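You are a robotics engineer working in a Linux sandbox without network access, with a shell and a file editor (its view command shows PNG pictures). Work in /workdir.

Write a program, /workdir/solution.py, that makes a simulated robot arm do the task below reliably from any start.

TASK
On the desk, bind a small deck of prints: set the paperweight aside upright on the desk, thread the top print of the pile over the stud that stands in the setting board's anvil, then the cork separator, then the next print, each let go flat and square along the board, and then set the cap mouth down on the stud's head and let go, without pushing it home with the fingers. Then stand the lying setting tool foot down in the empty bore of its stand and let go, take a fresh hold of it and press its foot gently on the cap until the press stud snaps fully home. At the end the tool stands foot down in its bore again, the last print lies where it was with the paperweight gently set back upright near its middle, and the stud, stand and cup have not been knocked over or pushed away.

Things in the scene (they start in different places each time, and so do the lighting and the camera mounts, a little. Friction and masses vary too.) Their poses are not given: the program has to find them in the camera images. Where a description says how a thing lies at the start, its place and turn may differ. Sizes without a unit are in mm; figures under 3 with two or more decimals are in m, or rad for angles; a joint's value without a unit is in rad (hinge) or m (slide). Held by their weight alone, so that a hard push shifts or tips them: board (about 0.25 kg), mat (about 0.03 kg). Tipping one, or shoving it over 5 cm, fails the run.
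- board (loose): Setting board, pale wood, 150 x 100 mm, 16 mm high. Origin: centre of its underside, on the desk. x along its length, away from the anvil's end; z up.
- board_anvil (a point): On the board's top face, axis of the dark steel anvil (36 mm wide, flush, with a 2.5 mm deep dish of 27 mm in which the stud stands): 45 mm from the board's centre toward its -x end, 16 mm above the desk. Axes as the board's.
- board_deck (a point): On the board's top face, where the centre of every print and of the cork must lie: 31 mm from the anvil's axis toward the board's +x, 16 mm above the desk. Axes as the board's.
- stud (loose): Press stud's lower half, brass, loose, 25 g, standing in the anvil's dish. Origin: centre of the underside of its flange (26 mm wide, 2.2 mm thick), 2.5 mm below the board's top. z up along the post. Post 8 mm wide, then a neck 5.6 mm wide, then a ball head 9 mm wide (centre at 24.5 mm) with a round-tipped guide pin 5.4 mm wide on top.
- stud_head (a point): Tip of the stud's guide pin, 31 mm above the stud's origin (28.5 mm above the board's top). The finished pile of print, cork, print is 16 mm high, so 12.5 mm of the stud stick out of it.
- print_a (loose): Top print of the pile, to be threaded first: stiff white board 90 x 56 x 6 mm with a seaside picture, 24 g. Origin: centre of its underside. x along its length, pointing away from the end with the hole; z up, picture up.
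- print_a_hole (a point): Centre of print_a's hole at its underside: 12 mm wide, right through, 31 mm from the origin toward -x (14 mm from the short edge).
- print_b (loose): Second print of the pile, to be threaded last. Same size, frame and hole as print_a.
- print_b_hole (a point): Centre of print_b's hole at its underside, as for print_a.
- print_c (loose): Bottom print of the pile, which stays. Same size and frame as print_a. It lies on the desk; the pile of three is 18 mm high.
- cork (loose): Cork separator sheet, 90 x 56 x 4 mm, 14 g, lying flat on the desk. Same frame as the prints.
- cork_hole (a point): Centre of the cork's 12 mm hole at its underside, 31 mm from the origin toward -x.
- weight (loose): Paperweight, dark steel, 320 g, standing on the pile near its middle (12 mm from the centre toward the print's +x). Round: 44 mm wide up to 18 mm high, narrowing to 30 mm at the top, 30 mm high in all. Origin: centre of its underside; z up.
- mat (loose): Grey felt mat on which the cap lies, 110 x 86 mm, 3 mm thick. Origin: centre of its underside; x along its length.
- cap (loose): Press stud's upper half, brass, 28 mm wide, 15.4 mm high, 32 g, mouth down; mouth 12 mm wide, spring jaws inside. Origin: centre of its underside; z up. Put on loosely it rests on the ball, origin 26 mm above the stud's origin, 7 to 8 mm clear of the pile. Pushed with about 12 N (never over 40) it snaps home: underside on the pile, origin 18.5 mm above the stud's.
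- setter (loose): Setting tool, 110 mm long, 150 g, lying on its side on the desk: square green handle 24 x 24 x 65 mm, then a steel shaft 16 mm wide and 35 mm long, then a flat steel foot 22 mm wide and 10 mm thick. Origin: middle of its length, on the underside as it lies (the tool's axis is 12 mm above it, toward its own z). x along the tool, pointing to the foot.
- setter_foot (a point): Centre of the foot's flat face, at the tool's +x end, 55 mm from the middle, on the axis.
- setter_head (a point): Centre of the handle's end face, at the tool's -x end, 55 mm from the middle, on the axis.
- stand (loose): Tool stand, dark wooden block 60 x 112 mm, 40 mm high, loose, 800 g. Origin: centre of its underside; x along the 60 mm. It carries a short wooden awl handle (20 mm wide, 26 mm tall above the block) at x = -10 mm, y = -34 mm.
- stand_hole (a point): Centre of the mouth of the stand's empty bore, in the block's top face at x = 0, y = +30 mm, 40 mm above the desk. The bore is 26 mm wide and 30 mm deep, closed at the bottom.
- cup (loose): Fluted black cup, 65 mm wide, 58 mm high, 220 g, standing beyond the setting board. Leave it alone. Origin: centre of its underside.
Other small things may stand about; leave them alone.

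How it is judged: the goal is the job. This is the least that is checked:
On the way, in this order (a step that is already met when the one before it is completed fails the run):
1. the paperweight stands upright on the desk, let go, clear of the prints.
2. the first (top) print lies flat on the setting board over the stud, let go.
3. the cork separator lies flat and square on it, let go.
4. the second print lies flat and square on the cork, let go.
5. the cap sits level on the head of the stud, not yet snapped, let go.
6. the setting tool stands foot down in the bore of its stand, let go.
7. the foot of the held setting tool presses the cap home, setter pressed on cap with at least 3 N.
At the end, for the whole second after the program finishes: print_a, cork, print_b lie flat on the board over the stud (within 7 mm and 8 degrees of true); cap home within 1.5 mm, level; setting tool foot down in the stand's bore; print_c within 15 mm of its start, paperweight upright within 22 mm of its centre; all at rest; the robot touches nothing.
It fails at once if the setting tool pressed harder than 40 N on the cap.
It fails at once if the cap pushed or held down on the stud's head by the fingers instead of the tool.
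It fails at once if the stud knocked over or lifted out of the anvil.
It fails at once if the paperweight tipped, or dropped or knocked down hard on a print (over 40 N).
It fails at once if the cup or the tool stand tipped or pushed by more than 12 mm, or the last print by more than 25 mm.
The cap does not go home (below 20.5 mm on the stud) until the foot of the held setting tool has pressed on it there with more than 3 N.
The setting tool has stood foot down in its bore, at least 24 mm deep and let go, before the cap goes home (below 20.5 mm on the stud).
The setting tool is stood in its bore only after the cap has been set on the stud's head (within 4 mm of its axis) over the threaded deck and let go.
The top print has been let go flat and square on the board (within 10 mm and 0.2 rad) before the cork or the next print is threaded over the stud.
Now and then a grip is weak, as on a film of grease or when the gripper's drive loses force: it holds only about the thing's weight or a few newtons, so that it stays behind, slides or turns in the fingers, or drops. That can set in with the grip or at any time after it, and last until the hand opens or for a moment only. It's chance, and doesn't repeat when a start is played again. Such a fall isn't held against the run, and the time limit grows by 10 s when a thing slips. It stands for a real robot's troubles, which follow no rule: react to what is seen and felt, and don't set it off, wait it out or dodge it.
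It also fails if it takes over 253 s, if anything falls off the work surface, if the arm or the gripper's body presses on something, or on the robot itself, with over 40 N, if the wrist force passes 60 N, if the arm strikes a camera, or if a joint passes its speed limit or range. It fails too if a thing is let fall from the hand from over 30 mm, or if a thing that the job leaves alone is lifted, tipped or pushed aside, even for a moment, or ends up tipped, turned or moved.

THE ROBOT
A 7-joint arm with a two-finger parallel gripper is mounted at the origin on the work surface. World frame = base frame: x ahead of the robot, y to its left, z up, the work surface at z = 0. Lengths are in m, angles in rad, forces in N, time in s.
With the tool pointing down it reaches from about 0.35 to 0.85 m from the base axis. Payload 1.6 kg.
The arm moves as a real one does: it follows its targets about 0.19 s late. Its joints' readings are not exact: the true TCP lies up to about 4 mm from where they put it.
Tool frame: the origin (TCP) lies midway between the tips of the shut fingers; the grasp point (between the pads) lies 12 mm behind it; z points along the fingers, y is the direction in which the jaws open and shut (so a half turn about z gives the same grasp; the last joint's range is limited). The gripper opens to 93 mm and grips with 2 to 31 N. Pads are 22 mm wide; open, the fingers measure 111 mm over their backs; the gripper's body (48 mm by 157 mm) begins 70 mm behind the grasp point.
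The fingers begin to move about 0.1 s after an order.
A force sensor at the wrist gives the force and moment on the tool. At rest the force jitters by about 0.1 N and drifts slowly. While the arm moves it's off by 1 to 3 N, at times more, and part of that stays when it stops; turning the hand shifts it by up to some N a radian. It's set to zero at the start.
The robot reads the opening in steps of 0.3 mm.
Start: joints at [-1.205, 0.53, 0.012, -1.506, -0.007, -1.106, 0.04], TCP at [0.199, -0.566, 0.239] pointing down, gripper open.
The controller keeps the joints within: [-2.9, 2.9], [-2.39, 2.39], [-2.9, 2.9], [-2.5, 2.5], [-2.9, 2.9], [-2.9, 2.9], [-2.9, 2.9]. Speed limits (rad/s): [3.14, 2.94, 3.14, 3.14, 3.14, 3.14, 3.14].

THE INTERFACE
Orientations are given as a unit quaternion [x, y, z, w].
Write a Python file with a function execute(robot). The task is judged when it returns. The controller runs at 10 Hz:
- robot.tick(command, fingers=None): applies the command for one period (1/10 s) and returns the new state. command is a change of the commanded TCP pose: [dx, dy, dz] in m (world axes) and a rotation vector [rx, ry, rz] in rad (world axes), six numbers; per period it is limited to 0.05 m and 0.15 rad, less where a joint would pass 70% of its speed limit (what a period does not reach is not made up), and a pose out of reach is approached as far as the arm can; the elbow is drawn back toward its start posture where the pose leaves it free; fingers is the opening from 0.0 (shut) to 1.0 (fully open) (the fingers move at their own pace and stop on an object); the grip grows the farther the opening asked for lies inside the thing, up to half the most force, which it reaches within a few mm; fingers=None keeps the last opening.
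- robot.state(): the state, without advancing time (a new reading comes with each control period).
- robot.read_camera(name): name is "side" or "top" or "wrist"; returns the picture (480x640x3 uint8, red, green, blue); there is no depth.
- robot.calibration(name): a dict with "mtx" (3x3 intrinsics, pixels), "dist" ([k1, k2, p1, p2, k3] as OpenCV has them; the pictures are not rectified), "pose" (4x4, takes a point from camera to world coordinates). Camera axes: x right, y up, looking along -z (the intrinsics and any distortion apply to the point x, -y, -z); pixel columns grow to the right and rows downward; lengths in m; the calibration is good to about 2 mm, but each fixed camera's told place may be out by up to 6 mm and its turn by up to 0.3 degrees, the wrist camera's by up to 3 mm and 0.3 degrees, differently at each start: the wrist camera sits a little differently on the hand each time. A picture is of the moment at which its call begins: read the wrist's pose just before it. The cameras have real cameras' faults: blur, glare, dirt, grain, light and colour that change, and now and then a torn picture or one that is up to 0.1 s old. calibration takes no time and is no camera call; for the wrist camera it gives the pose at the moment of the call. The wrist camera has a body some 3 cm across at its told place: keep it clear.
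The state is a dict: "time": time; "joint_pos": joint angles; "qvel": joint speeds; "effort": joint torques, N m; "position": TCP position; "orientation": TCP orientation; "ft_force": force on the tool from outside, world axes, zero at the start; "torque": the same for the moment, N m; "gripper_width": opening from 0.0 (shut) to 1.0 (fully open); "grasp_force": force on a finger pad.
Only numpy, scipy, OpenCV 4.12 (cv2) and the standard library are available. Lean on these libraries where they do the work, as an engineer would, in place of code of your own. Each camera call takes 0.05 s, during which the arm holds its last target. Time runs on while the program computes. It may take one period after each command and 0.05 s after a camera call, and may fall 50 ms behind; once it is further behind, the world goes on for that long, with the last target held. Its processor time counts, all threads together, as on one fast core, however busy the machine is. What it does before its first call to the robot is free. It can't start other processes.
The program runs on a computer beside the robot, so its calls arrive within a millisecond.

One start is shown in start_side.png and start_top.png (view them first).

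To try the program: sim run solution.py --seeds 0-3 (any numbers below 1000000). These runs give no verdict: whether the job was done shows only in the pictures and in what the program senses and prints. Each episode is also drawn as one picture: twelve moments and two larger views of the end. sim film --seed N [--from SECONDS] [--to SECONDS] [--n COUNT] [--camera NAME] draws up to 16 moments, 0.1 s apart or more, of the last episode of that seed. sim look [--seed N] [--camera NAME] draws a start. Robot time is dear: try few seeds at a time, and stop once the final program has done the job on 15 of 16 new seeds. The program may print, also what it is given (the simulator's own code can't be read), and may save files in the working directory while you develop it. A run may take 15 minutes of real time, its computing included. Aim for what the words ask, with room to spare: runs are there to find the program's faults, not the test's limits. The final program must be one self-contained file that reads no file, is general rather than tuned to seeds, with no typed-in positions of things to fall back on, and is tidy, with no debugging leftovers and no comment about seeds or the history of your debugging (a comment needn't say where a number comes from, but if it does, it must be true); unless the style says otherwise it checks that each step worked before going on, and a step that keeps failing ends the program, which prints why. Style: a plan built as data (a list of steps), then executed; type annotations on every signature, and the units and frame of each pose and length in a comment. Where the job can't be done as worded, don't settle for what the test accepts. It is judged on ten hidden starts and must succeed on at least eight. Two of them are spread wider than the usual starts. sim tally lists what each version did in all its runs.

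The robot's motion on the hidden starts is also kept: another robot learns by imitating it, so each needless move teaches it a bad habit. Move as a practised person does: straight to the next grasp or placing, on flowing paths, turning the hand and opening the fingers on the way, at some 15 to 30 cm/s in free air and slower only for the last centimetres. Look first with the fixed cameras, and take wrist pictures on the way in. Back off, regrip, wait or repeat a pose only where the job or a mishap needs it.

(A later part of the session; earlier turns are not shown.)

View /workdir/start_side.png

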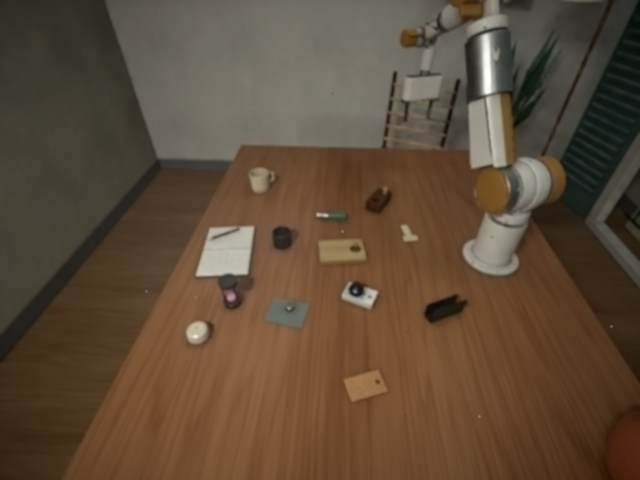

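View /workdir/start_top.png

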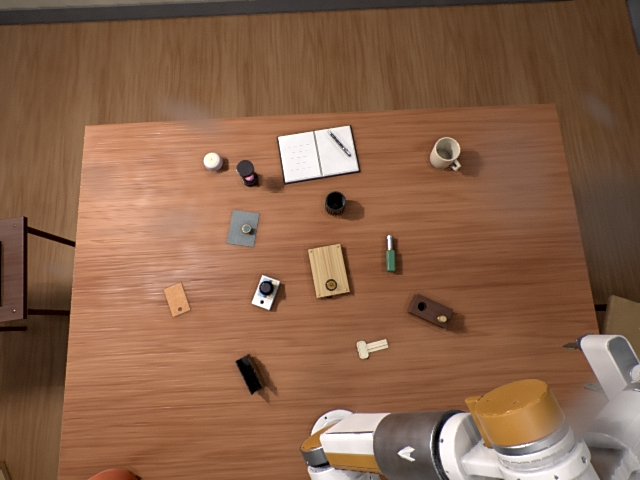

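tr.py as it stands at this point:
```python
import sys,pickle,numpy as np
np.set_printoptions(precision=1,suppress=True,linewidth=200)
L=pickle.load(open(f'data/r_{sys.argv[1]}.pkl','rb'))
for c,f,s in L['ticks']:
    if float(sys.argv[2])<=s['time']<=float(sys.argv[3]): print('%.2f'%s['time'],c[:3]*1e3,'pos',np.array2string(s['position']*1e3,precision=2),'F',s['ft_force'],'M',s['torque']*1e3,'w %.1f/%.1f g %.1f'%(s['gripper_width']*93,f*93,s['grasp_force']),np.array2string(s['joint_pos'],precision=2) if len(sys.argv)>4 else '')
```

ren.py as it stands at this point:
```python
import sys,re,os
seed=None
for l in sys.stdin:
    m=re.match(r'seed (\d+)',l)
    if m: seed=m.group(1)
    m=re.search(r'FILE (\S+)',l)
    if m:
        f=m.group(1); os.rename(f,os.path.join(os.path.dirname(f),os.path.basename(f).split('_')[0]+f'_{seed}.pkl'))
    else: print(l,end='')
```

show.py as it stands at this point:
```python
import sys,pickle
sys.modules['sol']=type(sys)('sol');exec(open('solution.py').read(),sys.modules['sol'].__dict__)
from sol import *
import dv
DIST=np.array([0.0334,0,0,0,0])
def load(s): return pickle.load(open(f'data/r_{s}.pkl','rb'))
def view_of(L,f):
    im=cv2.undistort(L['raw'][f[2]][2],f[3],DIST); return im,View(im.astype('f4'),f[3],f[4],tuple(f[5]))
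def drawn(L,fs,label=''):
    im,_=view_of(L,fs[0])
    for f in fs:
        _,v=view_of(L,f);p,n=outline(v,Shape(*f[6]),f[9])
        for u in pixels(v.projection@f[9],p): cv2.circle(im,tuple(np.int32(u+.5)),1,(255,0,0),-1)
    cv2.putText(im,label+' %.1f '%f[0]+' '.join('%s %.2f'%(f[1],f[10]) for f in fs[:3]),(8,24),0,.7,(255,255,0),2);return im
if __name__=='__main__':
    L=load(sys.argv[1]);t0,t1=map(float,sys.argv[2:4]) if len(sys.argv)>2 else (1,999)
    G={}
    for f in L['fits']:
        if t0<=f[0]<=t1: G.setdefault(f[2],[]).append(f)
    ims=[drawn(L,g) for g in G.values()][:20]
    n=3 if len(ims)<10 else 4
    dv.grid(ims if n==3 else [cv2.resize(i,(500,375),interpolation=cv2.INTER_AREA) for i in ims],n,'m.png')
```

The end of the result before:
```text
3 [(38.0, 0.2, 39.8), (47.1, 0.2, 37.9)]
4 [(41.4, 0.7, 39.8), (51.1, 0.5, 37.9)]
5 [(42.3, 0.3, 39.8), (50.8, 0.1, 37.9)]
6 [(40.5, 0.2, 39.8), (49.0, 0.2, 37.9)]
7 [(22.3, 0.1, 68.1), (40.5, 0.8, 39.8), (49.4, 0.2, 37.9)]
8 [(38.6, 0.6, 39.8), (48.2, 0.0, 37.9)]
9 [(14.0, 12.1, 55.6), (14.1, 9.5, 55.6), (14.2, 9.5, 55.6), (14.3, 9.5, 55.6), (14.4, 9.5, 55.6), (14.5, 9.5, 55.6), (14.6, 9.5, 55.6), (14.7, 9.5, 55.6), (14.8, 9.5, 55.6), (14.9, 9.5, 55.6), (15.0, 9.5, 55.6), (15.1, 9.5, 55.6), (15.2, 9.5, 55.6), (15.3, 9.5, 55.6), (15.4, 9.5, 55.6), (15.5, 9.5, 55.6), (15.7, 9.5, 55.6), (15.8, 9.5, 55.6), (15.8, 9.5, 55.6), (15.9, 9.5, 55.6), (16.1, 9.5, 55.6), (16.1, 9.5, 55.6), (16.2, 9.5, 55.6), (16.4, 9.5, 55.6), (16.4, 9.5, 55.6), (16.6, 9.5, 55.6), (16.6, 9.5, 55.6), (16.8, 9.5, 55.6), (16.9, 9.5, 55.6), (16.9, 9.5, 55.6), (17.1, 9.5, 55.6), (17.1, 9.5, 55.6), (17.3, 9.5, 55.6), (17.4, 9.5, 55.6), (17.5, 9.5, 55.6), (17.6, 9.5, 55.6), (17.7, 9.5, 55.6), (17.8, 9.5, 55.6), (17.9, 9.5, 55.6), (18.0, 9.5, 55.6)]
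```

```bash
cd /workdir; python3 tr.py 9 13.2 14.4; python3 - <<'E'
import pickle,numpy as np
L=pickle.load(open(f'/workdir/data/r_9.pkl','rb'))
print([round(x['time'],1) for c,f,x in L['ticks'] if f*93<x['gripper_width']*93-8 and 1<x['grasp_force']<14][-3:])
for t,e in L['ev']:
    if 11<t<14.5 or 24<t<52: print('%.1f'%t,e)
E
```

```text
13.20 [ 0.   0.  -0.8] pos [445.44 431.63  19.23] F [-0.8 -0.4 -0.3] M [  5.3 -23.9  11.1] w 68.1/68.0 g 0.0 
13.30 [ 0.   0.  -0.5] pos [446.05 431.74  17.72] F [-0.4 -0.3 -0.4] M [-12.4 -12.    1.9] w 68.1/68.0 g 0.0 
13.40 [ 0.   0.  -0.5] pos [446.59 431.45  16.83] F [-0.9 -0.  -0.4] M [ -0.7 -19.   12.6] w 68.1/68.0 g 0.0 
13.50 [ 0.   0.  -0.5] pos [446.76 431.3   16.06] F [-0.3 -0.  -0.6] M [-5.3 -9.   1.2] w 68.1/68.0 g 0.0 
13.60 [0.  0.  1.5] pos [446.53 431.38  15.35] F [-0.5  0.2 -0.5] M [-9.  -3.6 -4.1] w 68.1/68.0 g 0.0 
13.70 [0. 0. 0.] pos [446.4  431.55  15.3 ] F [-0.3  0.2 -0.7] M [-2.2 -3.6  0.7] w 68.1/44.0 g 0.0 
13.80 [0. 0. 0.] pos [446.31 431.61  15.42] F [-0.4  0.  -0.7] M [  4.6 -15.5  -3. ] w 55.3/44.0 g 15.5 
13.90 [0. 0. 0.] pos [446.16 431.54  15.48] F [-0.3 -0.2 -0.9] M [-4.1 -5.3  1.8] w 55.3/44.0 g 15.5 
14.00 [0.  0.  1.2] pos [446.1 431.5  15.6] F [-0.3 -0.  -0.8] M [ 3.3 -0.9 -1.6] w 55.6/44.0 g 12.1 
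14.10 [0. 0. 5.] pos [445.99 431.4   16.33] F [-0.4  0.2 -0.6] M [  2.3 -12.    1.6] w 55.6/44.0 g 9.5 
14.20 [ 0.  0. 10.] pos [445.83 431.24  19.14] F [-0.2  0.1 -1.2] M [ -2.3 -13.9  -4.5] w 55.6/44.0 g 9.5 
14.30 [ 0.   0.  13.7] pos [445.78 431.18  25.77] F [-0.5  0.2 -1.4] M [-5.  -9.2 -3.2] w 55.6/44.0 g 9.5 
14.40 [ 0.7 -1.7 14. ] pos [446.05 431.38  36.69] F [ 0.5 -0.4 -0.7] M [ 4.1  0.6 10. ] w 55.6/44.0 g 9.5 
[19.9, 20.0, 20.1]
12.2 fit PRINT   sup 0.98 at [454.  433.5  14.2] d [-0.6  0.1 -1. ] rot [-0.  -0.1 -0. ]
13.6 lower -> None  F [-0.3 -0.4 -0.4 -0.6 -0.5] off [ 0.3 -0.3 -0.6]
13.9 grip 55.3 mm 15.5 N z 15.5
24.3 fit PRINT   sup 0.95 at [626.5 -63.4  17.6] d [-0.2 -0.  -0. ] rot [-0.  -0.1 -0. ]
25.8 lower -> 1.21  F [-0.2 -0.3  0.   7.8  7.2] off [ 0.3 -0.   1.2]
26.2 grip 55.3 mm 15.5 N z 19.4
26.7 fit PRINT   sup 0.77 at [627.4 -62.7  39.6] d [ 0.   0.6 -0. ] rot [ 0.   0.  -0.1]
26.7    in hand [ 8.  -0.3  0.7]
27.4 fit PRINT   sup 0.65 at [648.6 -53.   65.2] d [ 0. -0.  0.] rot [0. 0. 0.]
27.4    in hand [ 8.  -0.3  0.7]
27.4 fit BOARD   sup 1.00 at [640.1 -59.7   2.8] d [-0.6 -4.2  0.3] rot [-0.  -0.1  0.8]
29.9 lower -> -0.45  F [-0.4 -0.1 -0.3  1.3  3.9] off [ 0.1 -0.2 -0.5]
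30.3 let go
30.3 fit PRINT   sup 0.89 at [627.1 -67.9  18.3] d [-0.5 -5.  -0.2] rot [-0.  -0.   0.8]
32.4 fit PRINT   sup 0.98 at [627.3 -68.   17.7] d [ 0.2 -0.2 14.5] rot [-0.2 -0.2 -0. ]
32.4 fit PRINT   sup 0.98 at [627.3 -68.   17.8] d [ 0.2 -0.2  0.6] rot [-0.2 -0.2 -0. ]
32.4 fit PRINT   sup 0.98 at [627.3 -68.   17.8] d [  0.2  -0.2 -13.4] rot [-0.1 -0.2 -0. ]
34.7 fit PRINT   sup 0.96 at [627.2 -68.1  17.6] d [-0.2 -0.  -0.1] rot [-0.  -0.1 -0. ]
36.3 lower -> 1.17  F [-0.4 -0.4 -0.6  7.5  6.8] off [ 0.3 -0.1  1.2]
36.7 grip 55.3 mm 15.5 N z 19.5
37.2 fit PRINT   sup 0.76 at [628.1 -67.2  39.6] d [ 0.   0.4 -0. ] rot [0. 0. 0.]
37.2    in hand [ 8.  -0.3  0.7]
37.8 fit PRINT   sup 0.64 at [648.9 -57.3  65.4] d [ 0. -0.  0.] rot [0. 0. 0.]
37.8    in hand [ 8.  -0.3  0.7]
37.8 fit BOARD   sup 1.00 at [640.7 -64.4   2.8] d [-0.5 -4.7  0.3] rot [-0.  -0.   0.9]
40.4 lower -> -0.39  F [-0.7 -0.6 -0.5  5.3  5. ] off [-0.  -0.2 -0.4]
40.8 let go
40.8 fit PRINT   sup 0.91 at [627.1 -67.9  18.4] d [-0.1 -0.1 -0.2] rot [-0. -0.  0.]
42.5 fit CORK    sup 0.99 at [559.9  65.    2.1] d [-6.1 -5.  -1.1] rot [-0.  -0.2  1.9]
44.2 lower -> 0.43  F [-0.2 -0.1 -0.6  8.9 10.8] off [0.6 0.1 0.4]
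44.6 grip 54.6 mm 15.5 N z 3.4
45.4 fit CORK    sup 0.68 at [568.3  50.5  58. ] d [-0.   0.4  0. ] rot [-0.  -0.  -0.4]
45.4    in hand [ 7.8 -0.4  0.9]
46.3 fit CORK    sup 0.68 at [626.4 -66.6  66.6] d [-0.  -0.2  0. ] rot [0.  0.  0.4]
46.3    in hand [ 7.8 -0.2  0.8]
46.3 fit BOARD   sup 1.00 at [640.8 -64.6   2.8] d [-0.  -0.1  0.1] rot [-0. -0. -0.]
48.6 lower -> -0.43  F [-0.2 -0.3 -0.3  5.3  7.1] off [-0.1 -0.1 -0.5]
49.0 let go
49.0 fit CORK    sup 0.94 at [626.8 -68.   24.4] d [-0.3  0.1 -0.1] rot [ 0. -0.  0.]
```

```bash
cd /workdir; cat > zs.py <<'E'
import sys,pickle,re,numpy as np
for s in sys.argv[1:]:
    L=pickle.load(open(f'data/r_{s}.pkl','rb'));ev=L['ev'];o=[];last=None
    P=[f[9] for f in L['fits'] if f[1]=='PRINT' and f[8][1]==.018]
    r=lambda T:np.hypot(*T[:2,3])
    o.append('pile r%.2f: '%r(P[0])+' '.join('%.1f'%(T[2,3]*1e3-(12 if T[2,3]>.0115 else 6)) for T in P if abs(r(T)-r(P[0]))<.01))
    for n,z in (('CORK',0),('CAP',3),('SETTER',0)):
        f=[f for f in L['fits'] if f[1]==n][0]
        t=[t for t,e in ev if t>f[0] and e.startswith('lower')][0]
        zz=min(x['position'][2] for c,g,x in L['ticks'] if t-.8<x['time']<=t)*1e3
        o.append('%s r%.2f: %.1f'%(n,r(f[9]),zz-z-(3.75 if n=='SETTER' else 0)))
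    print(s,' | '.join(o),'| mount',re.search(r' d (\[.*?\])',ev[0][1]).group(1))
E
python3 zs.py 3 4 5 6 7 8 9
```

```text
3 pile r0.54: 2.6 2.6 2.4 | CORK r0.71: 3.2 | CAP r0.65: 2.7 | SETTER r0.58: 1.9 | mount [ 0.4  0.6 -1.1]
4 pile r0.65: 3.6 3.2 3.0 | CORK r0.53: 2.3 | CAP r0.62: 2.6 | SETTER r0.58: 1.5 | mount [0.7 0.6 2.8]
5 pile r0.70: 3.4 3.1 3.1 | CORK r0.65: 2.9 | CAP r0.48: 1.9 | SETTER r0.63: 2.2 | mount [2.2 1.4 1.5]
6 pile r0.59: 2.1 2.1 2.0 | CORK r0.67: 2.9 | CAP r0.47: 1.8 | SETTER r0.65: 2.3 | mount [-0.1  1.5 -1.7]
7 pile r0.48: 3.4 3.0 3.0 | CORK r0.70: 3.1 | CAP r0.71: 3.0 | SETTER r0.58: 2.1 | mount [ 0.1 -0.2 -0.4]
8 pile r0.51: 2.1 1.9 1.8 | CORK r0.66: 2.9 | CAP r0.72: 3.1 | SETTER r0.59: 1.9 | mount [-0.8 -0.4  0. ]
9 pile r0.63: 3.2 2.2 5.6 5.6 1.9 | CORK r0.56: 2.5 | CAP r0.54: 2.2 | SETTER r0.63: 2.2 | mount [ 0.1  1.8 -0.3]
```

```bash
cd /workdir; sed -i 's/0.0012 if alone else 0.0018/0.0012 if alone else 0.0023/' src/e_job.py
cat >> dbg_tail.py <<'E'
_J=[None];_cnt={};_act=[None]
_take=Job.take
def take(s,name):
    _take(s,name); key=name+('2' if name=='setter' and s.arm.hand[2,3]>.05 or name=='paperweight' and s.deck else '')
    _cnt[key]=_cnt.get(key,0)+1;_J[0]=s
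    _act[0]=(_FAULT[key],_now[0],s.arm.opening) if key in _FAULT and _cnt[key]==1 else None
Job.take=take
_t=_Rec.tick
def tick(s,c,f=None):
    if _act[0]:
        (extra,delay,dur),t0,w=_act[0]
        if f*.093>w: _act[0]=None
        elif t0+delay<=_now[0]<t0+delay+dur: f=(w+extra*1e-3)/.093
    return _t(s,c,f)
_Rec.tick=tick
E
cat > go.sh <<'E'
#!/bin/bash
cd /workdir; cat src/*.py > solution.py; d=dbg${N:-}.py; (cat solution.py dbg_tail.py; echo "_VERB=${V:-1}"; echo "_FAULT=${F:-dict()}") > $d
sim run $d --seeds $1 | python3 ren.py
E
(N=1 V=0 F="{'paperweight':(3,0,.9),'top print':(3,0,.7),'cork':(3,1.0,.3),'next print':(3,1.0,.3),'cap':(3,1.0,.3),'setter':(3,.6,.3),'setter2':(3,0,1),'paperweight2':(3,.9,.3)}" ./go.sh 10 > o1 &
sleep 1; N=2 V=0 F="{'paperweight':(.9,0,99),'top print':(1.1,0,99),'cork':(1.3,0,99),'cap':(.6,0,99),'setter':(.2,0,99),'setter2':(.2,2.5,99)}" ./go.sh 11 > o2 &
sleep 1; N=3 V=0 F="{'paperweight':(3,1.3,.3),'top print':(3,1.8,.3),'cork':(3,3.6,.3),'setter':(3,1.8,.3),'setter2':(3,1.3,.3)}" ./go.sh 12 > o3; wait); cat o1 o2 o3
```

```text
seed 10: stopped at 75.55 s: the force at the wrist passed 60 N (75.55 s, 4.74 s of it while the program computed)
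  peaks (forces smoothed over 0.04 s; joint_speed as a share of its limit): {'wrist_N': 61.05, 'joint_speed': 0.21}
  printed:
    9.0 s, set the paperweight aside: the thing has slipped out of the fingers
    19.8 s, thread the top print: the thing has slipped out of the fingers
    37.9 s, thread the cork: the thing has slipped out of the fingers
    52.9 s, thread the next print: the next print has slid or turned in the fingers
    70.9 s, set the cap on the stud: the thing has slipped out of the fingers
seed 10 drawn, picture: /workdir/pics/film_40_10.png
1 run
seed 11: ran (137.6 s, 2.7 s of it while the program computed)
  peaks (forces smoothed over 0.04 s; joint_speed as a share of its limit): {'wrist_N': 36.21, 'joint_speed': 0.52}
  printed:
    11.6 s, set the paperweight aside: the paperweight is not where it should be
    22.7 s, thread the top print: the top print has slid or turned in the fingers
    68.5 s, stand the setting tool in its bore: the setter has slid or turned in the fingers
    101.3 s, press the cap home and put the tool back: the setter slid up between the fingers
    116.3 s, press the cap home and put the tool back: the fingers closed to 12 mm, not 24 mm
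    129.2 s, press the cap home and put the tool back: the fingers came down on something before they were round the setter
    136.2 s, press the cap home and put the tool back: the setter is not where it should be
    Stopped: could not press the cap home and put the tool back in 4 tries.
seed 11 drawn, picture: /workdir/pics/film_41_11.png
1 run
seed 12: ran (71.33 s, 5.72 s of it while the program computed)
  peaks (forces smoothed over 0.04 s; joint_speed as a share of its limit): {'wrist_N': 28.24, 'joint_speed': 0.19}
  printed:
    8.6 s, set the paperweight aside: the thing has slipped out of the fingers
    20.9 s, thread the top print: the thing has slipped out of the fingers
    39.6 s, thread the cork: the thing has slipped out of the fingers
    51.6 s, thread the next print: the thing has slipped out of the fingers
    57.6 s, thread the next print: the fingers closed to 44 mm, not 56 mm
    64.0 s, thread the next print: the fingers closed to 44 mm, not 56 mm
    70.0 s, thread the next print: the fingers closed to 44 mm, not 56 mm
    Stopped: could not thread the next print in 4 tries.
seed 12 drawn, picture: /workdir/pics/film_42_12.png
1 run
```

```bash
cd /workdir; cat > ev.py <<'E'
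import pickle,sys
for t,e in pickle.load(open(f'data/r_{sys.argv[1]}.pkl','rb'))['ev']:
    if float(sys.argv[2])<t<float(sys.argv[3]): print('%.1f'%t,e)
E
python3 ev.py 12 18 60; python3 show.py 12 20 58; cp m.png m2.png; python3 ev.py 11 5 30; python3 ev.py 11 62 140; python3 show.py 11 66 140; sim film --seed 10 --from 69.5 --to 75.5 --n 16 --camera wrist
```

View /workdir/m2.png

View /workdir/m.png

```text
18.3 lower -> None  F [ 0.2  0.6  0.3 -0.   0.2] off [ 0.4  0.2 -0.6]
18.6 grip 55.3 mm 15.5 N z 16.5
19.3 fit PRINT   sup 0.52 at [567.4 137.4  56.4] d [0.  0.3 0. ] rot [ 0.   0.  -0.2]
19.3 fit PRINT   sup 0.83 at [569.5 137.1  59.7] d [2.1 0.6 3.3] rot [ 0.2  2.  -0.6]
19.3    in hand [ 9.8 -0.5 -1.3]
20.1 fit PRINT   sup 0.66 at [568.8  32.7  69.5] d [-0.   0.1  0. ] rot [ 0.  -0.   0.1]
20.1    in hand [ 9.8 -0.5 -1.3]
20.1 fit BOARD   sup 1.00 at [557.2  30.1   3. ] d [ 1.2 -3.7  0.1] rot [-0.  -0.  -0.1]
20.9 lower raised Slipped('the thing has slipped out of the fingers')
21.4 let go
23.1 fit PRINT   sup 0.71 at [560.7  29.8  14.3] d [15.3  0.2 11.4] rot [-16.7  26.2   1.2]
23.1 fit PRINT   sup 0.97 at [564.1  31.6  17.5] d [18.1  2.9  0.6] rot [-0.2 -0.1  0.5]
23.1 fit PRINT   sup 0.97 at [564.1  31.6  17.6] d [ 18.1   2.9 -13.3] rot [-0.2 -0.1  0.5]
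24.8 fit PRINT   sup 0.97 at [564.3  31.6  18. ] d [ 0.2 -0.   0.4] rot [-0. -0.  0.]
26.6 lower -> 0.49  F [0.4 9.9 9.5 4.9 0.6] off [0.2 0.1 0.6]
27.0 grip 55.3 mm 15.5 N z 19.5
27.5 fit PRINT   sup 0.73 at [564.4  31.6  38.9] d [0.  0.1 0. ] rot [ 0.   0.  -0.1]
27.5    in hand [ 8.1 -0.2  1.1]
28.1 fit PRINT   sup 0.70 at [566.5  27.9  65.7] d [ 0. -0.  0.] rot [-0.  0. -0.]
28.1    in hand [ 8.1 -0.2  1. ]
28.1 fit BOARD   sup 1.00 at [557.3  30.1   3.1] d [0.  0.  0.1] rot [-0. -0. -0.]
30.9 lower -> -0.86  F [-0.2  7.4  8.1  6.   0.2] off [-0.1  0.1 -0.8]
31.3 let go
31.3 fit PRINT   sup 0.91 at [543.7  33.6  18.5] d [ 0.1 -0.1 -0.1] rot [ 0.  -0.   0.1]
33.4 fit CORK    sup 0.98 at [409.3 230.1   1.9] d [-1.4 -4.8 -1. ] rot [-0.  -0.1 -1.4]
35.1 lower -> 0.12  F [0.4 0.4 9.4 9.4 3.1] off [ 0.1 -0.1  0.2]
35.5 grip 54.3 mm 15.5 N z 3.1
36.5 fit CORK    sup 0.51 at [442.8 183.5  63.8] d [ 0.   0.2 -0. ] rot [ 0.   0.  -0.2]
36.5 fit CORK    sup 0.80 at [443.5 183.7  65.5] d [0.8 0.4 1.6] rot [-0.   1.2 -0.4]
36.5    in hand [ 8.1 -0.2  1.1]
37.7 fit CORK    sup 0.82 at [543.2  34.8  66.4] d [ 0. -0. -0.] rot [0.  0.  0.1]
37.7    in hand [ 8.1 -0.2  1.1]
37.7 fit BOARD   sup 1.00 at [557.2  30.    2.8] d [-0.  -0.1  0.1] rot [-0. -0.  0.]
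39.6 lower raised Slipped('the thing has slipped out of the fingers')
40.1 let go
42.0 fit CORK    sup 0.95 at [542.1  28.1  23.1] d [-1.7 -7.  20.1] rot [ 0.1  0.2 -7.7]
42.0 fit CORK    sup 0.95 at [542.1  28.1  23.1] d [-1.7 -7.   6.2] rot [ 0.1  0.1 -7.7]
42.0 fit CORK    sup 0.95 at [542.1  28.1  23.3] d [-1.7 -7.  -7.7] rot [ 0.1  0.1 -7.7]
44.0 fit CORK    sup 0.93 at [542.4  28.   23.4] d [ 0.3 -0.   0.3] rot [-0.  0. -0.]
45.4 lower -> None  F [-0.3  0.6  0.5  0.5  0.3] off [ 0.5  0.1 -0.7]
45.7 grip 54.6 mm 15.5 N z 25.4
47.4 lower -> -2.16  F [ 0.1 -0.1  1.2  1.8  1.9] off [-0.1 -0.1 -2.6]
47.8 let go
47.8 fit CORK    sup 0.89 at [543.6  33.9  23.9] d [-0.1  0.2  0.3] rot [-0.   0.  -0.1]
49.4 fit PRINT   sup 0.98 at [565.8 151.    8.2] d [-0.2  0.2 -0.7] rot [-0.  -0.1 -0. ]
50.8 lower -> None  F [0.3 0.1 0.3 0.3 0.5] off [ 0.1  0.1 -0.6]
51.1 grip 55.3 mm 15.5 N z 10.0
52.1 let go
53.9 fit PRINT   sup 0.92 at [566.6 149.5  20.5] d [ 0.4 -0.1 17.6] rot [-0.7 -2.9 -0.1]
53.9 fit PRINT   sup 0.92 at [566.7 149.5  20.8] d [ 0.4 -0.1  3.9] rot [-0.7 -3.  -0.1]
53.9 fit PRINT   sup 0.92 at [566.7 149.5  21. ] d [ 0.5 -0.1 -9.9] rot [-0.7 -3.  -0.1]
55.6 fit PRINT   sup 0.72 at [566.7 149.5  18.2] d [ 0.  -0.  -2.4] rot [-0.  -0.1 -0.2]
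57.1 lower -> None  F [-0.2  0.7  0.4  0.2  0.5] off [ 0.1  0.  -0.6]
57.6 grip raised Mishap('the fingers closed to 44 mm, not 56 mm')
59.6 fit PRINT   sup 0.92 at [566.7 149.5  20.6] d [ 0.   0.  17.7] rot [-0.7 -2.9  0.1]
59.6 fit PRINT   sup 0.92 at [566.7 149.5  20.9] d [0.1 0.  4. ] rot [-0.7 -3.   0.2]
59.6 fit PRINT   sup 0.91 at [566.8 149.5  21.1] d [ 0.1  0.  -9.9] rot [-0.7 -3.   0.2]
5.8 fit PRINT   sup 0.95 at [587.8 281.8  16.1] d [6.5 2.3 4.1] rot [-0.  -0.1 -2.1]
5.8 fit WEIGHT  sup 0.89 at [598.1 275.2  21.9] d [ 0.2 -0.1 -0.2] rot [-0.  0.  0.]
7.1 lower -> None  F [-0.3 -0.2 -0.1  0.2  0.2] off [0.1 0.  0. ]
7.4 grip 43.0 mm 15.5 N z 26.1
11.1 lower -> -5.04  F [0.2 3.5 5.1 4.6 1.3] off [-0.1 -0.1 -5. ]
11.5 let go
11.5 fit WEIGHT  sup 0.23 at [570.4 399.2   4.2] d [-0.9 -1.5  0.1] rot [ 0.  -0.  -0.1]
11.5 fit WEIGHT  sup 0.28 at [570.3 399.3   4.1] d [-1.  -1.5  0.1] rot [ 0.  -0.  -0.3]
11.5 fit WEIGHT  sup 0.26 at [570.4 399.7   4.2] d [-1.2 -1.1  0.1] rot [ 0.  -0.  -0.1]
13.7 fit WEIGHT  sup 0.95 at [640.5 369.5   4.1] d [74.3 10.7  0. ] rot [ 0. -0.  0.]
13.7 fit WEIGHT  sup 0.62 at [640.1 369.3  18. ] d [74.  10.3 -0.1] rot [-0.  0. -0.]
13.7 fit WEIGHT  sup 0.49 at [639.8 368.2  32. ] d [74.3  9.2 -0. ] rot [-0.  0. -0.]
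13.7 fit WEIGHT  sup 0.95 at [640.5 369.5   4.1] d [-0. -0.  0.] rot [ 0. -0.  0.]
15.5 lower -> None  F [0.1 0.  0.4 0.3 0.2] off [ 0.2  0.5 -0.7]
15.8 grip 43.0 mm 15.5 N z 7.3
18.0 lower -> -0.18  F [-3.4  2.5  2.1  1.9 -2.4] off [ 0.2 -0.1 -0.1]
18.4 let go
18.4 fit WEIGHT  sup 0.88 at [567.2 402.4   4.7] d [-5.4 -0.5  0.7] rot [-0.   0.   0.2]
19.9 fit PRINT   sup 0.96 at [587.7 281.9  15.8] d [-0.2  0.1 -0.2] rot [-0.  -0.1 -0.1]
21.4 lower -> None  F [0.4 0.4 0.6 0.3 0.3] off [ 0.2 -0.3 -0.7]
21.7 grip 54.9 mm 15.5 N z 17.5
22.7 fit PRINT   sup 0.20 at [581.7 204.   66.1] d [ 0.  -0.2 -0. ] rot [-0.   0.   0.7]
22.7 fit PRINT   sup 0.20 at [579.5 204.6  63. ] d [-2.2 -0.7 -3.1] rot [0.  5.9 0.3]
22.7 fit PRINT   sup 0.14 at [580.7 191.5  66.4] d [ 0. -0. -0.] rot [ 0.  0. -0.]
22.7 fit PRINT   sup 0.23 at [579.3 191.6  63.7] d [-1.3 -0.6 -2.8] rot [-0.1  7.6 -1.2]
22.7 check_hold raised Mishap('the top print has slid or turned in the fingers')
25.9 lower -> -4.03  F [0.2 0.6 0.9 1.7 1.2] off [ 0.   0.2 -4.4]
26.3 let go
28.2 fit PRINT   sup 0.99 at [587.1 281.4  16.8] d [-0.1 -0.9 12.7] rot [-0.3 -0.6 -0. ]
28.2 fit PRINT   sup 0.99 at [587.2 281.4  16.9] d [-0.1 -0.9 -1.2] rot [-0.3 -0.7 -0. ]
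28.2 fit PRINT   sup 0.99 at [587.2 281.4  17. ] d [ -0.1  -0.9 -15.1] rot [-0.3 -0.7 -0. ]
63.2 lower -> None  F [-0.4 -0.4 -0.2 -0.4  0. ] off [-0.1 -0.1 -0.4]
63.6 let go
63.6 fit CAP     sup 0.81 at [520.7  15.8  42.3] d [ 0.5 -0.1 -0. ] rot [ 0.  0. -0.]
65.2 fit SETTER  sup 0.89 at [ 583.2 -123.1    3.1] d [ 5.2  1.  -0.9] rot [-0.   0.1 -3.1]
67.5 lower -> -1.55  F [0.6 3.8 7.2 5.  0.7] off [-0.  -0.1 -1.3]
67.9 grip 23.8 mm 15.5 N z 7.6
68.5 fit SETTER  sup 0.41 at [ 583.4 -123.8   48.4] d [-0.  -0.2  0. ] rot [-0.   0.  -0.2]
68.5 fit SETTER  sup 0.45 at [ 581.6 -122.8   44.4] d [-1.9 -0.1 -4.1] rot [-0.3 -3.5 -1. ]
68.5 fit SETTER  sup 0.42 at [ 583.7 -123.6   57.4] d [-0.   0.2 -0. ] rot [-0.   0.   0.1]
68.5 fit SETTER  sup 0.45 at [ 587.5 -125.5   51.5] d [ 4.4  0.1 -5.8] rot [-0.1 -9.7 -0.2]
68.5 check_hold raised Mishap('the setter has slid or turned in the fingers')
71.5 lower -> -1.25  F [1.2 3.  6.6 4.7 1.1] off [-0.1 -0.  -1.2]
71.9 let go
79.5 fit SETTER  sup 0.88 at [ 582.6 -122.9    3.1] d [ 4.6  0.9 -0.9] rot [-0.   0.1 -3.3]
81.8 lower -> -1.61  F [0.8 4.6 7.7 5.9 1.7] off [-0.3 -0.1 -1.4]
82.2 grip 23.8 mm 15.5 N z 7.5
82.8 fit SETTER  sup 0.87 at [ 583.  -123.1   48.2] d [0.  0.3 0. ] rot [ 0.  -0.  -0.3]
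82.8    in hand [20.9 -0.5 15.1]
84.8 fit SETTER  sup 0.86 at [ 521.8 -170.7  123. ] d [-0.  -0.1 -0. ] rot [-0.   0.   0.1]
84.8    in hand [20.9 -0.4 15.1]
84.8 fit STAND   sup 0.82 at [ 528.8 -218.4    4. ] d [ 8.6 -5.3 -0. ] rot [-0.1  0.1 -1.7]
86.6 lower -> 27.2  F [-1.4 -1.6 -1.4 11.6 -2.7] off [ 0.7  0.  24.1]
88.6 lower -> 27.4  F [-1.4 12.1 16.6  7.7  0.7] off [ 0.2  0.4 27.3]
92.3 lower -> -2.02  F [-1.   1.9  3.3  2.4 -0.4] off [ 0.1 -0.1 -2. ]
92.8 let go
94.7 fit SETTER  sup 0.77 at [ 529.8 -177.    68.2] d [0.8 0.5 2.5] rot [ 0.5  3.9 -1.2]
95.8 grip 23.8 mm 15.4 N z 92.3
96.8 fit SETTER  sup 0.60 at [ 528.8 -140.4  140.2] d [0.  0.3 0. ] rot [-0.  -0.  -0.6]
96.8 fit SETTER  sup 0.91 at [ 529.5 -141.5  141.8] d [-1.6  0.6  1.3] rot [ 0.2 -3.7  0.1]
96.8    in hand [-10.5  -0.7  23.3]
97.9 fit SETTER  sup 0.87 at [517.1  25.1 130.6] d [ 0. -0.  0.] rot [ 0.   0.  -0.3]
97.9    in hand [-10.5  -0.7  23.3]
97.9 fit BOARD   sup 1.00 at [561.3  -0.7   2.7] d [-0.8 -0.4 -0.1] rot [ 0. -0.  0.]
99.4 lower -> 1.15  F [-1.2 -1.3  1.6  1.9  1. ] off [ 0.1 -0.3  0.9]
105.3 lower -> None  F [0.8 0.7 1.  0.7 0.3] off [-0.1 -0.  -4.3]
105.7 let go
107.2 fit SETTER  sup 0.28 at [ 528.8 -176.    77.2] d [-8.2 -0.2 -1.5] rot [ 3.4  1.3 -1. ]
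112.9 fit SETTER  sup 0.66 at [ 264.3 -148.5    3.8] d [ 3.4  6.9 -0.2] rot [ 0.  -0.   3.2]
115.7 lower -> -0.48  F [0.7 0.9 3.9 4.9 0.7] off [7.7 1.9 1.1]
116.3 grip raised Mishap('the fingers closed to 12 mm, not 24 mm')
127.6 fit SETTER  sup 0.61 at [563.  36.  19.] d [-14.9   4.6   0.3] rot [-0.   0.  -1.6]
129.2 lower -> 14.11  F [18.5  9.2  6.7  4.9  3.4] off [-0.4  0.3 15.4]
136.1 fit SETTER  sup 0.22 at [520.6  67.8  72. ] d [-3.   2.3  0.1] rot [-3.  -0.1  0.1]
136.1 fit SETTER  sup 0.28 at [520.8  68.1  69.9] d [-0.9  2.4 -0.3] rot [-1.5  0.1  0.3]
136.1 fit SETTER  sup 0.26 at [520.7  67.8  71.6] d [-2.6  2.4  0.1] rot [-0.4  0.  -0.9]
picture: /workdir/pics/part_0_10.png
```

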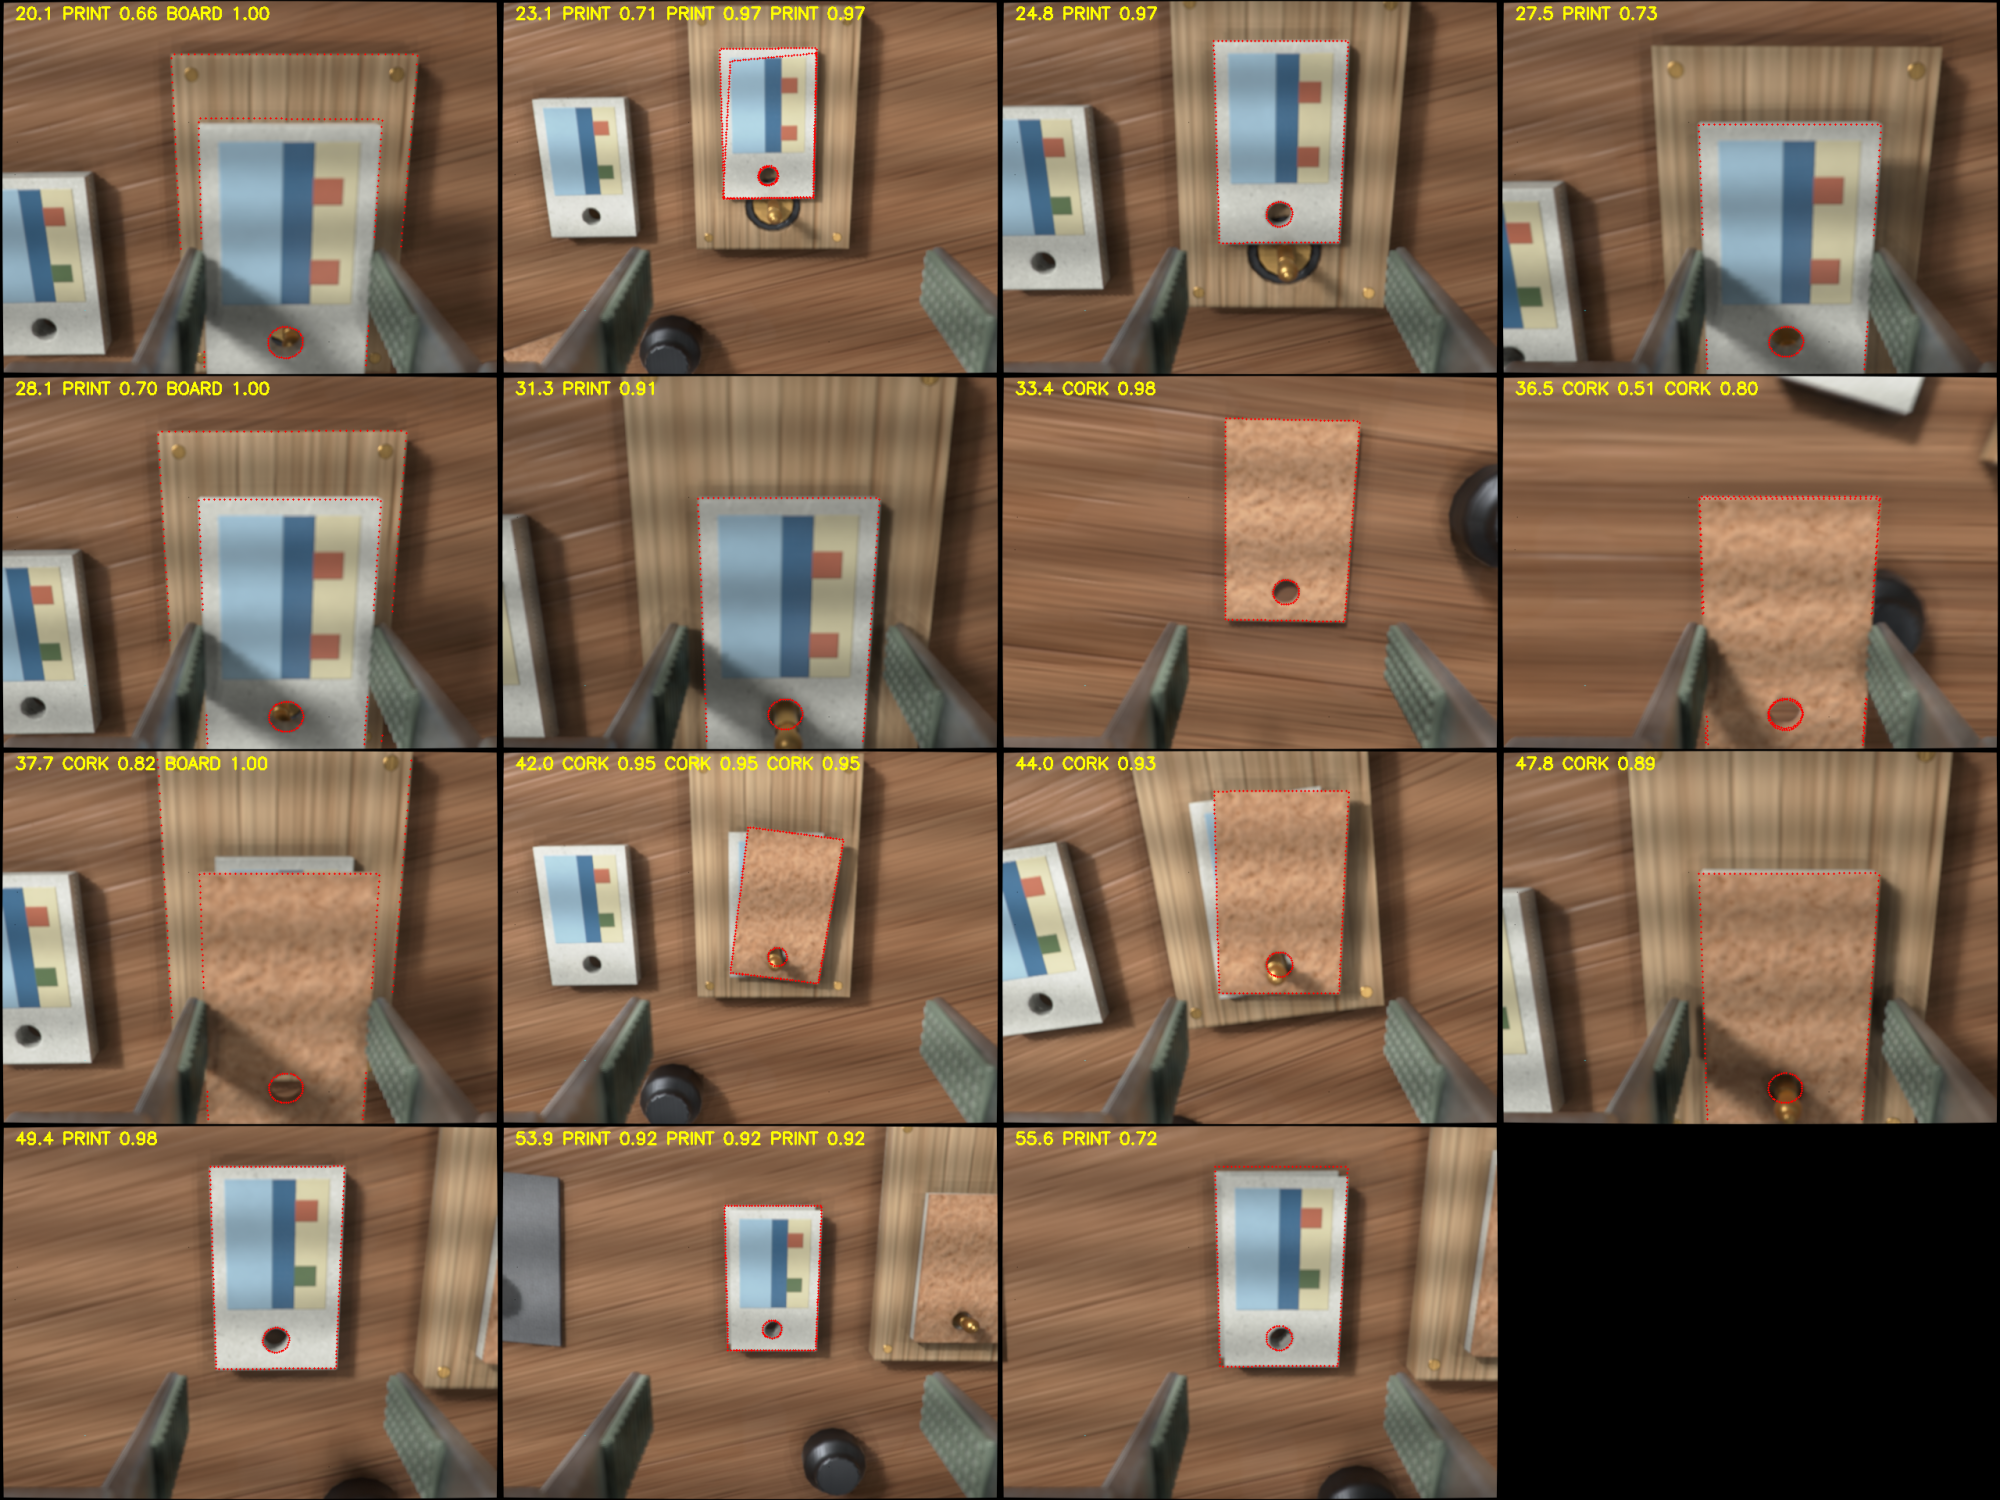

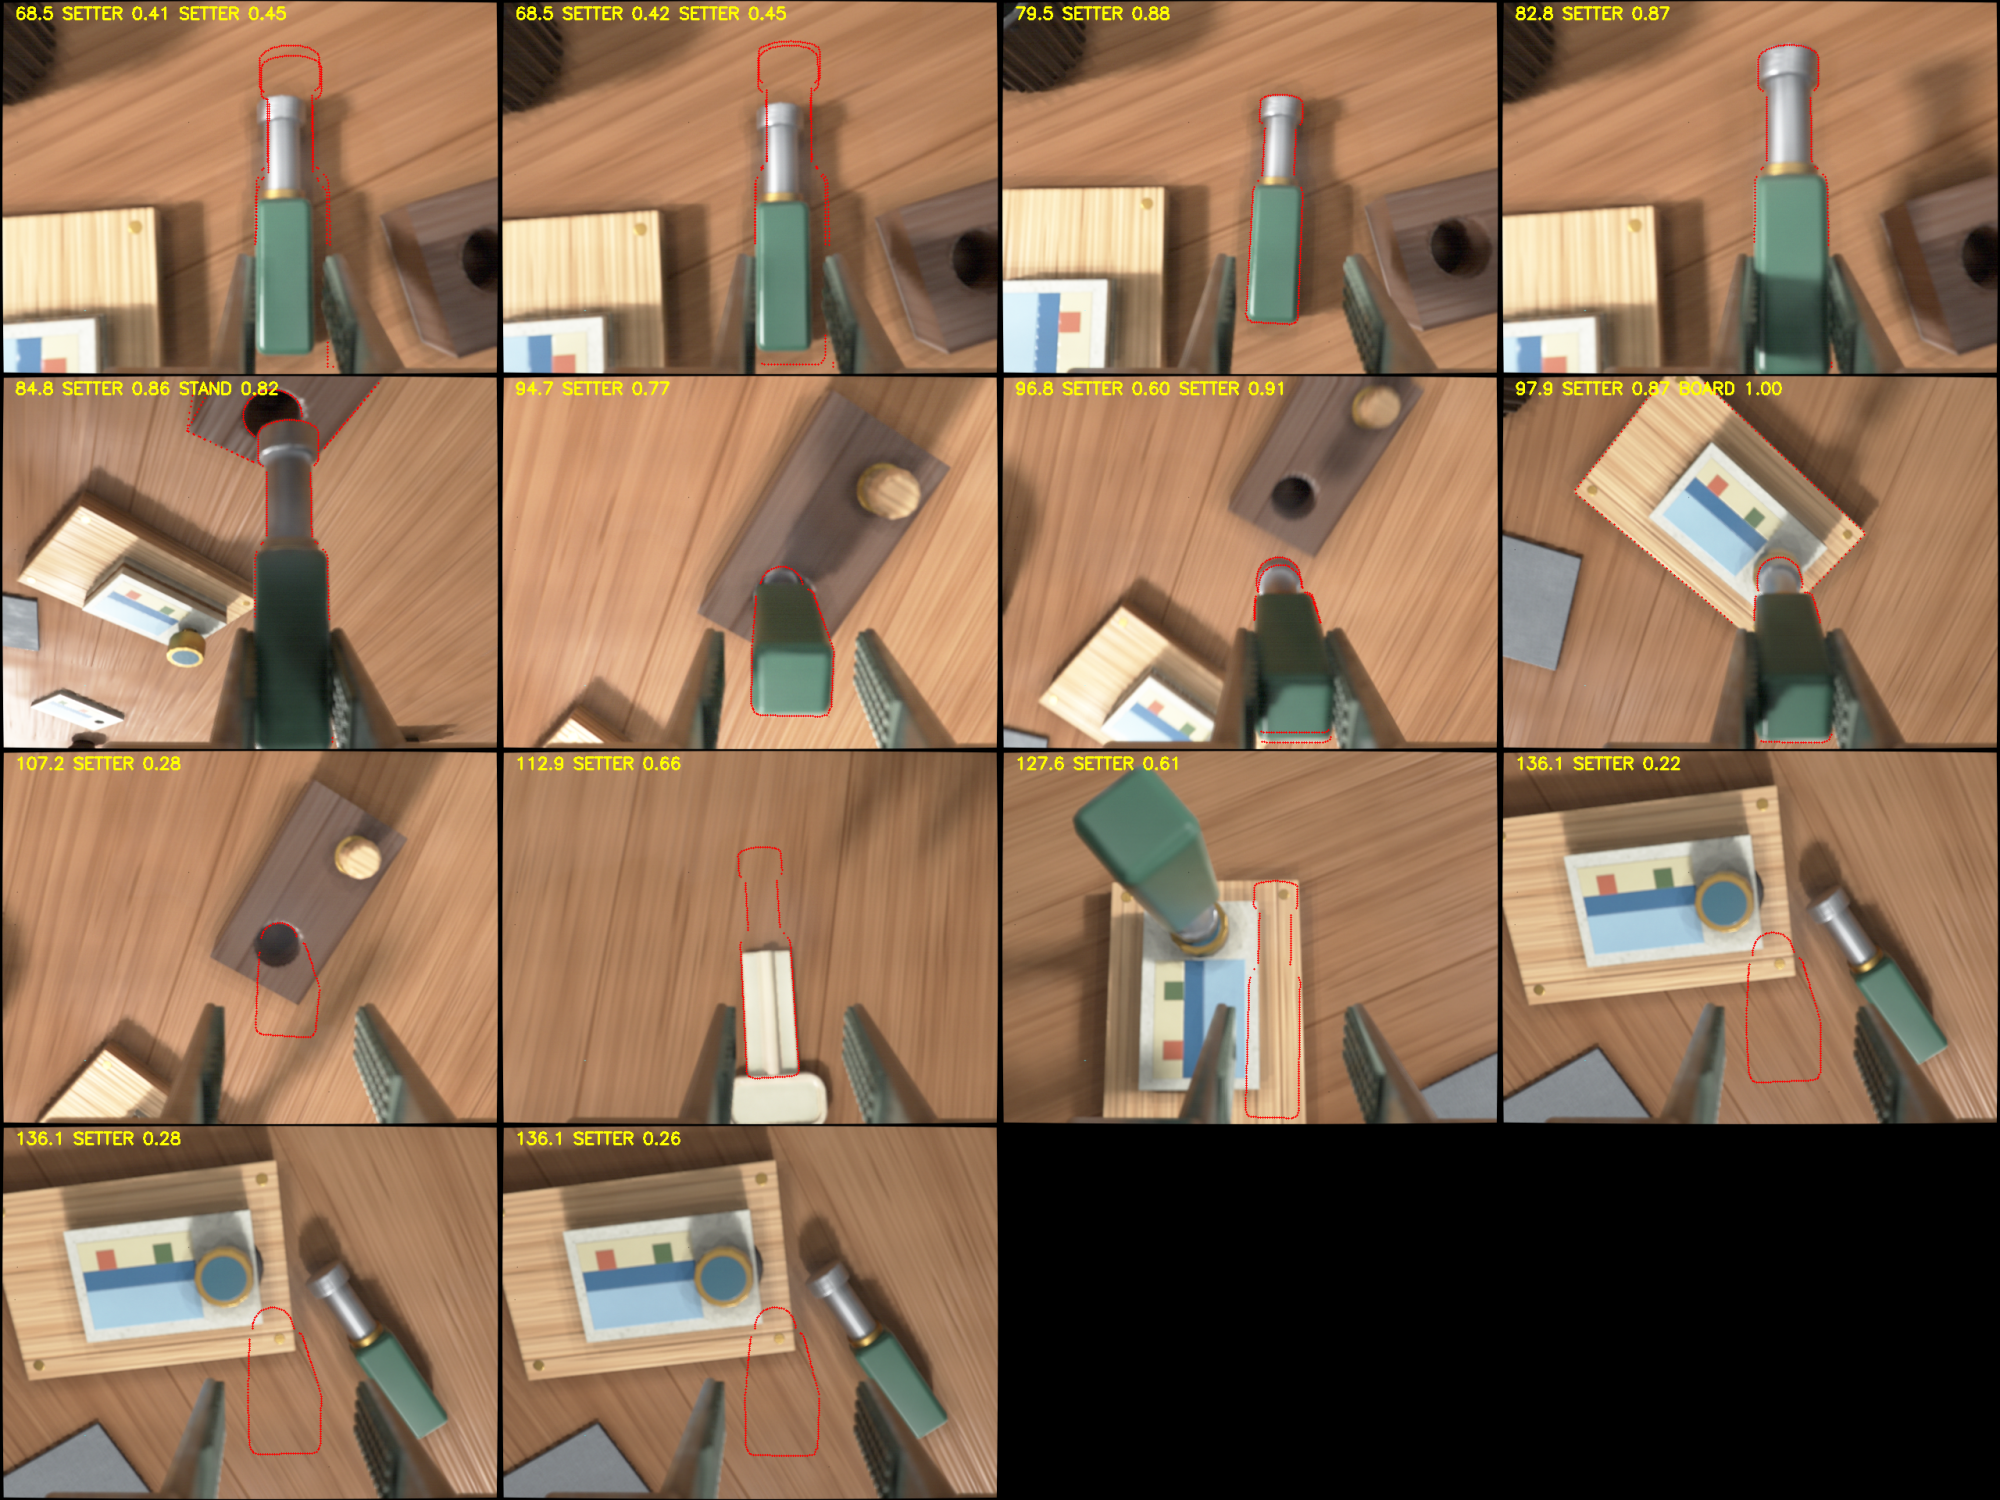

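View /workdir/pics/part_0_10.png

```bash
cd /workdir; cat > t11.py <<'E'
from show import *
np.set_printoptions(precision=2,suppress=True)
# picture rectangle on the prints
for s in (3,5,7,8,12):
  L=load(s)
  for f in [f for f in L['fits'] if f[1]=='PRINT' and f[8][1]==.018][1:3]:
    im,v=view_of(L,f);o=[]
    for (a,b),n in (((( .04,-.018),(.04,.018)),(1,0)),(((-.019,-.018),(-.019,.018)),(-1,0)),(((-.015,.0225),(.035,.0225)),(0,1)),(((-.015,-.0225),(.035,-.0225)),(0,-1))):
        p=np.c_[np.linspace(a,b,30),np.full(30,.006)];P=v.projection@f[9];u=pixels(P,p);d=pixels(P,p+np.r_[n,0]*.001)-u;k=np.linalg.norm(d,axis=1)
        off,st=nearest_edges(v,u,d/k[:,None],7);o.append(np.median(p[:,:2]@n*1e3+off/k))
    print(s,np.array(o))
for s in range(3,10):
    L=load(s);F=[f for f in L['fits'] if f[1]=='STAND'];a,b=F[0],F[-1];c=a[4][:3,3]-(a[9]@BORE)[:3,3];c[2]=0;c/=np.linalg.norm(c)
    d=((b[9]@BORE)-(a[9]@BORE))[:3,3]*1e3;print(s,'along %.1f across %.1f'%(d@c,np.cross(c,d)[2]),'z %.1f %.1f'%(a[9][2,3]*1e3,b[9][2,3]*1e3))
E
python3 t11.py
```

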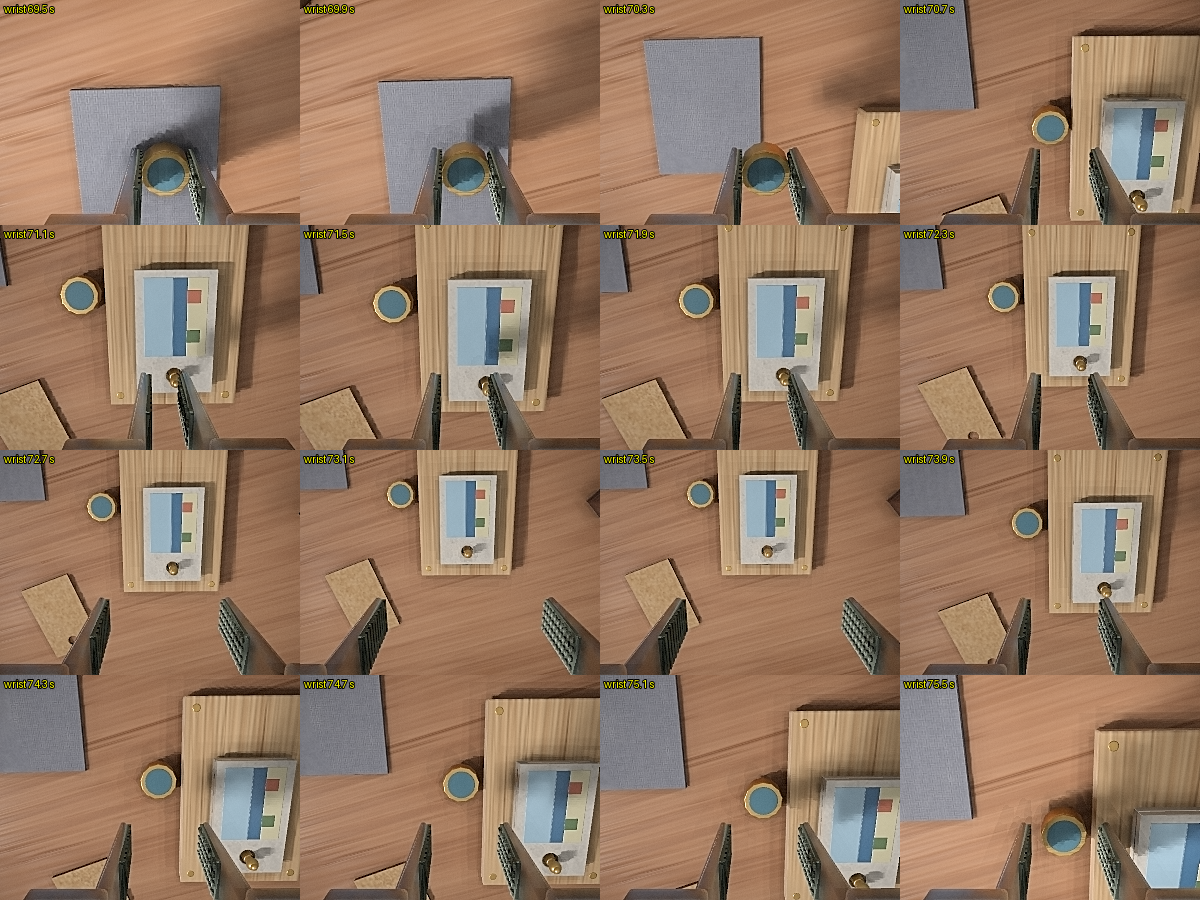

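```text
3 [39.97 16.38 21.73 22.09]
3 [40.04 16.4  21.81 22.13]
5 [39.86 16.46 22.07 22.04]
5 [39.85 16.47 22.08 22.1 ]
7 [39.96 16.34 21.85 21.92]
7 [39.92 16.33 21.8  21.9 ]
8 [40.24 16.45 22.01 22.04]
8 [40.3  16.41 22.02 22.09]
12 [40.01 16.51 22.18 22.18]
12 [40.14 16.57 22.25 22.26]
3 along 0.2 across 0.1 z 3.2 1.7
4 along -0.8 across 0.2 z 3.5 3.3
5 along -0.3 across 0.3 z 3.4 3.0
6 along 0.2 across 0.7 z 2.3 2.3
7 along -0.7 across 0.1 z 3.0 2.9
8 along -0.1 across 0.0 z 2.2 2.4
9 along -0.2 across 0.3 z 3.2 3.3
```

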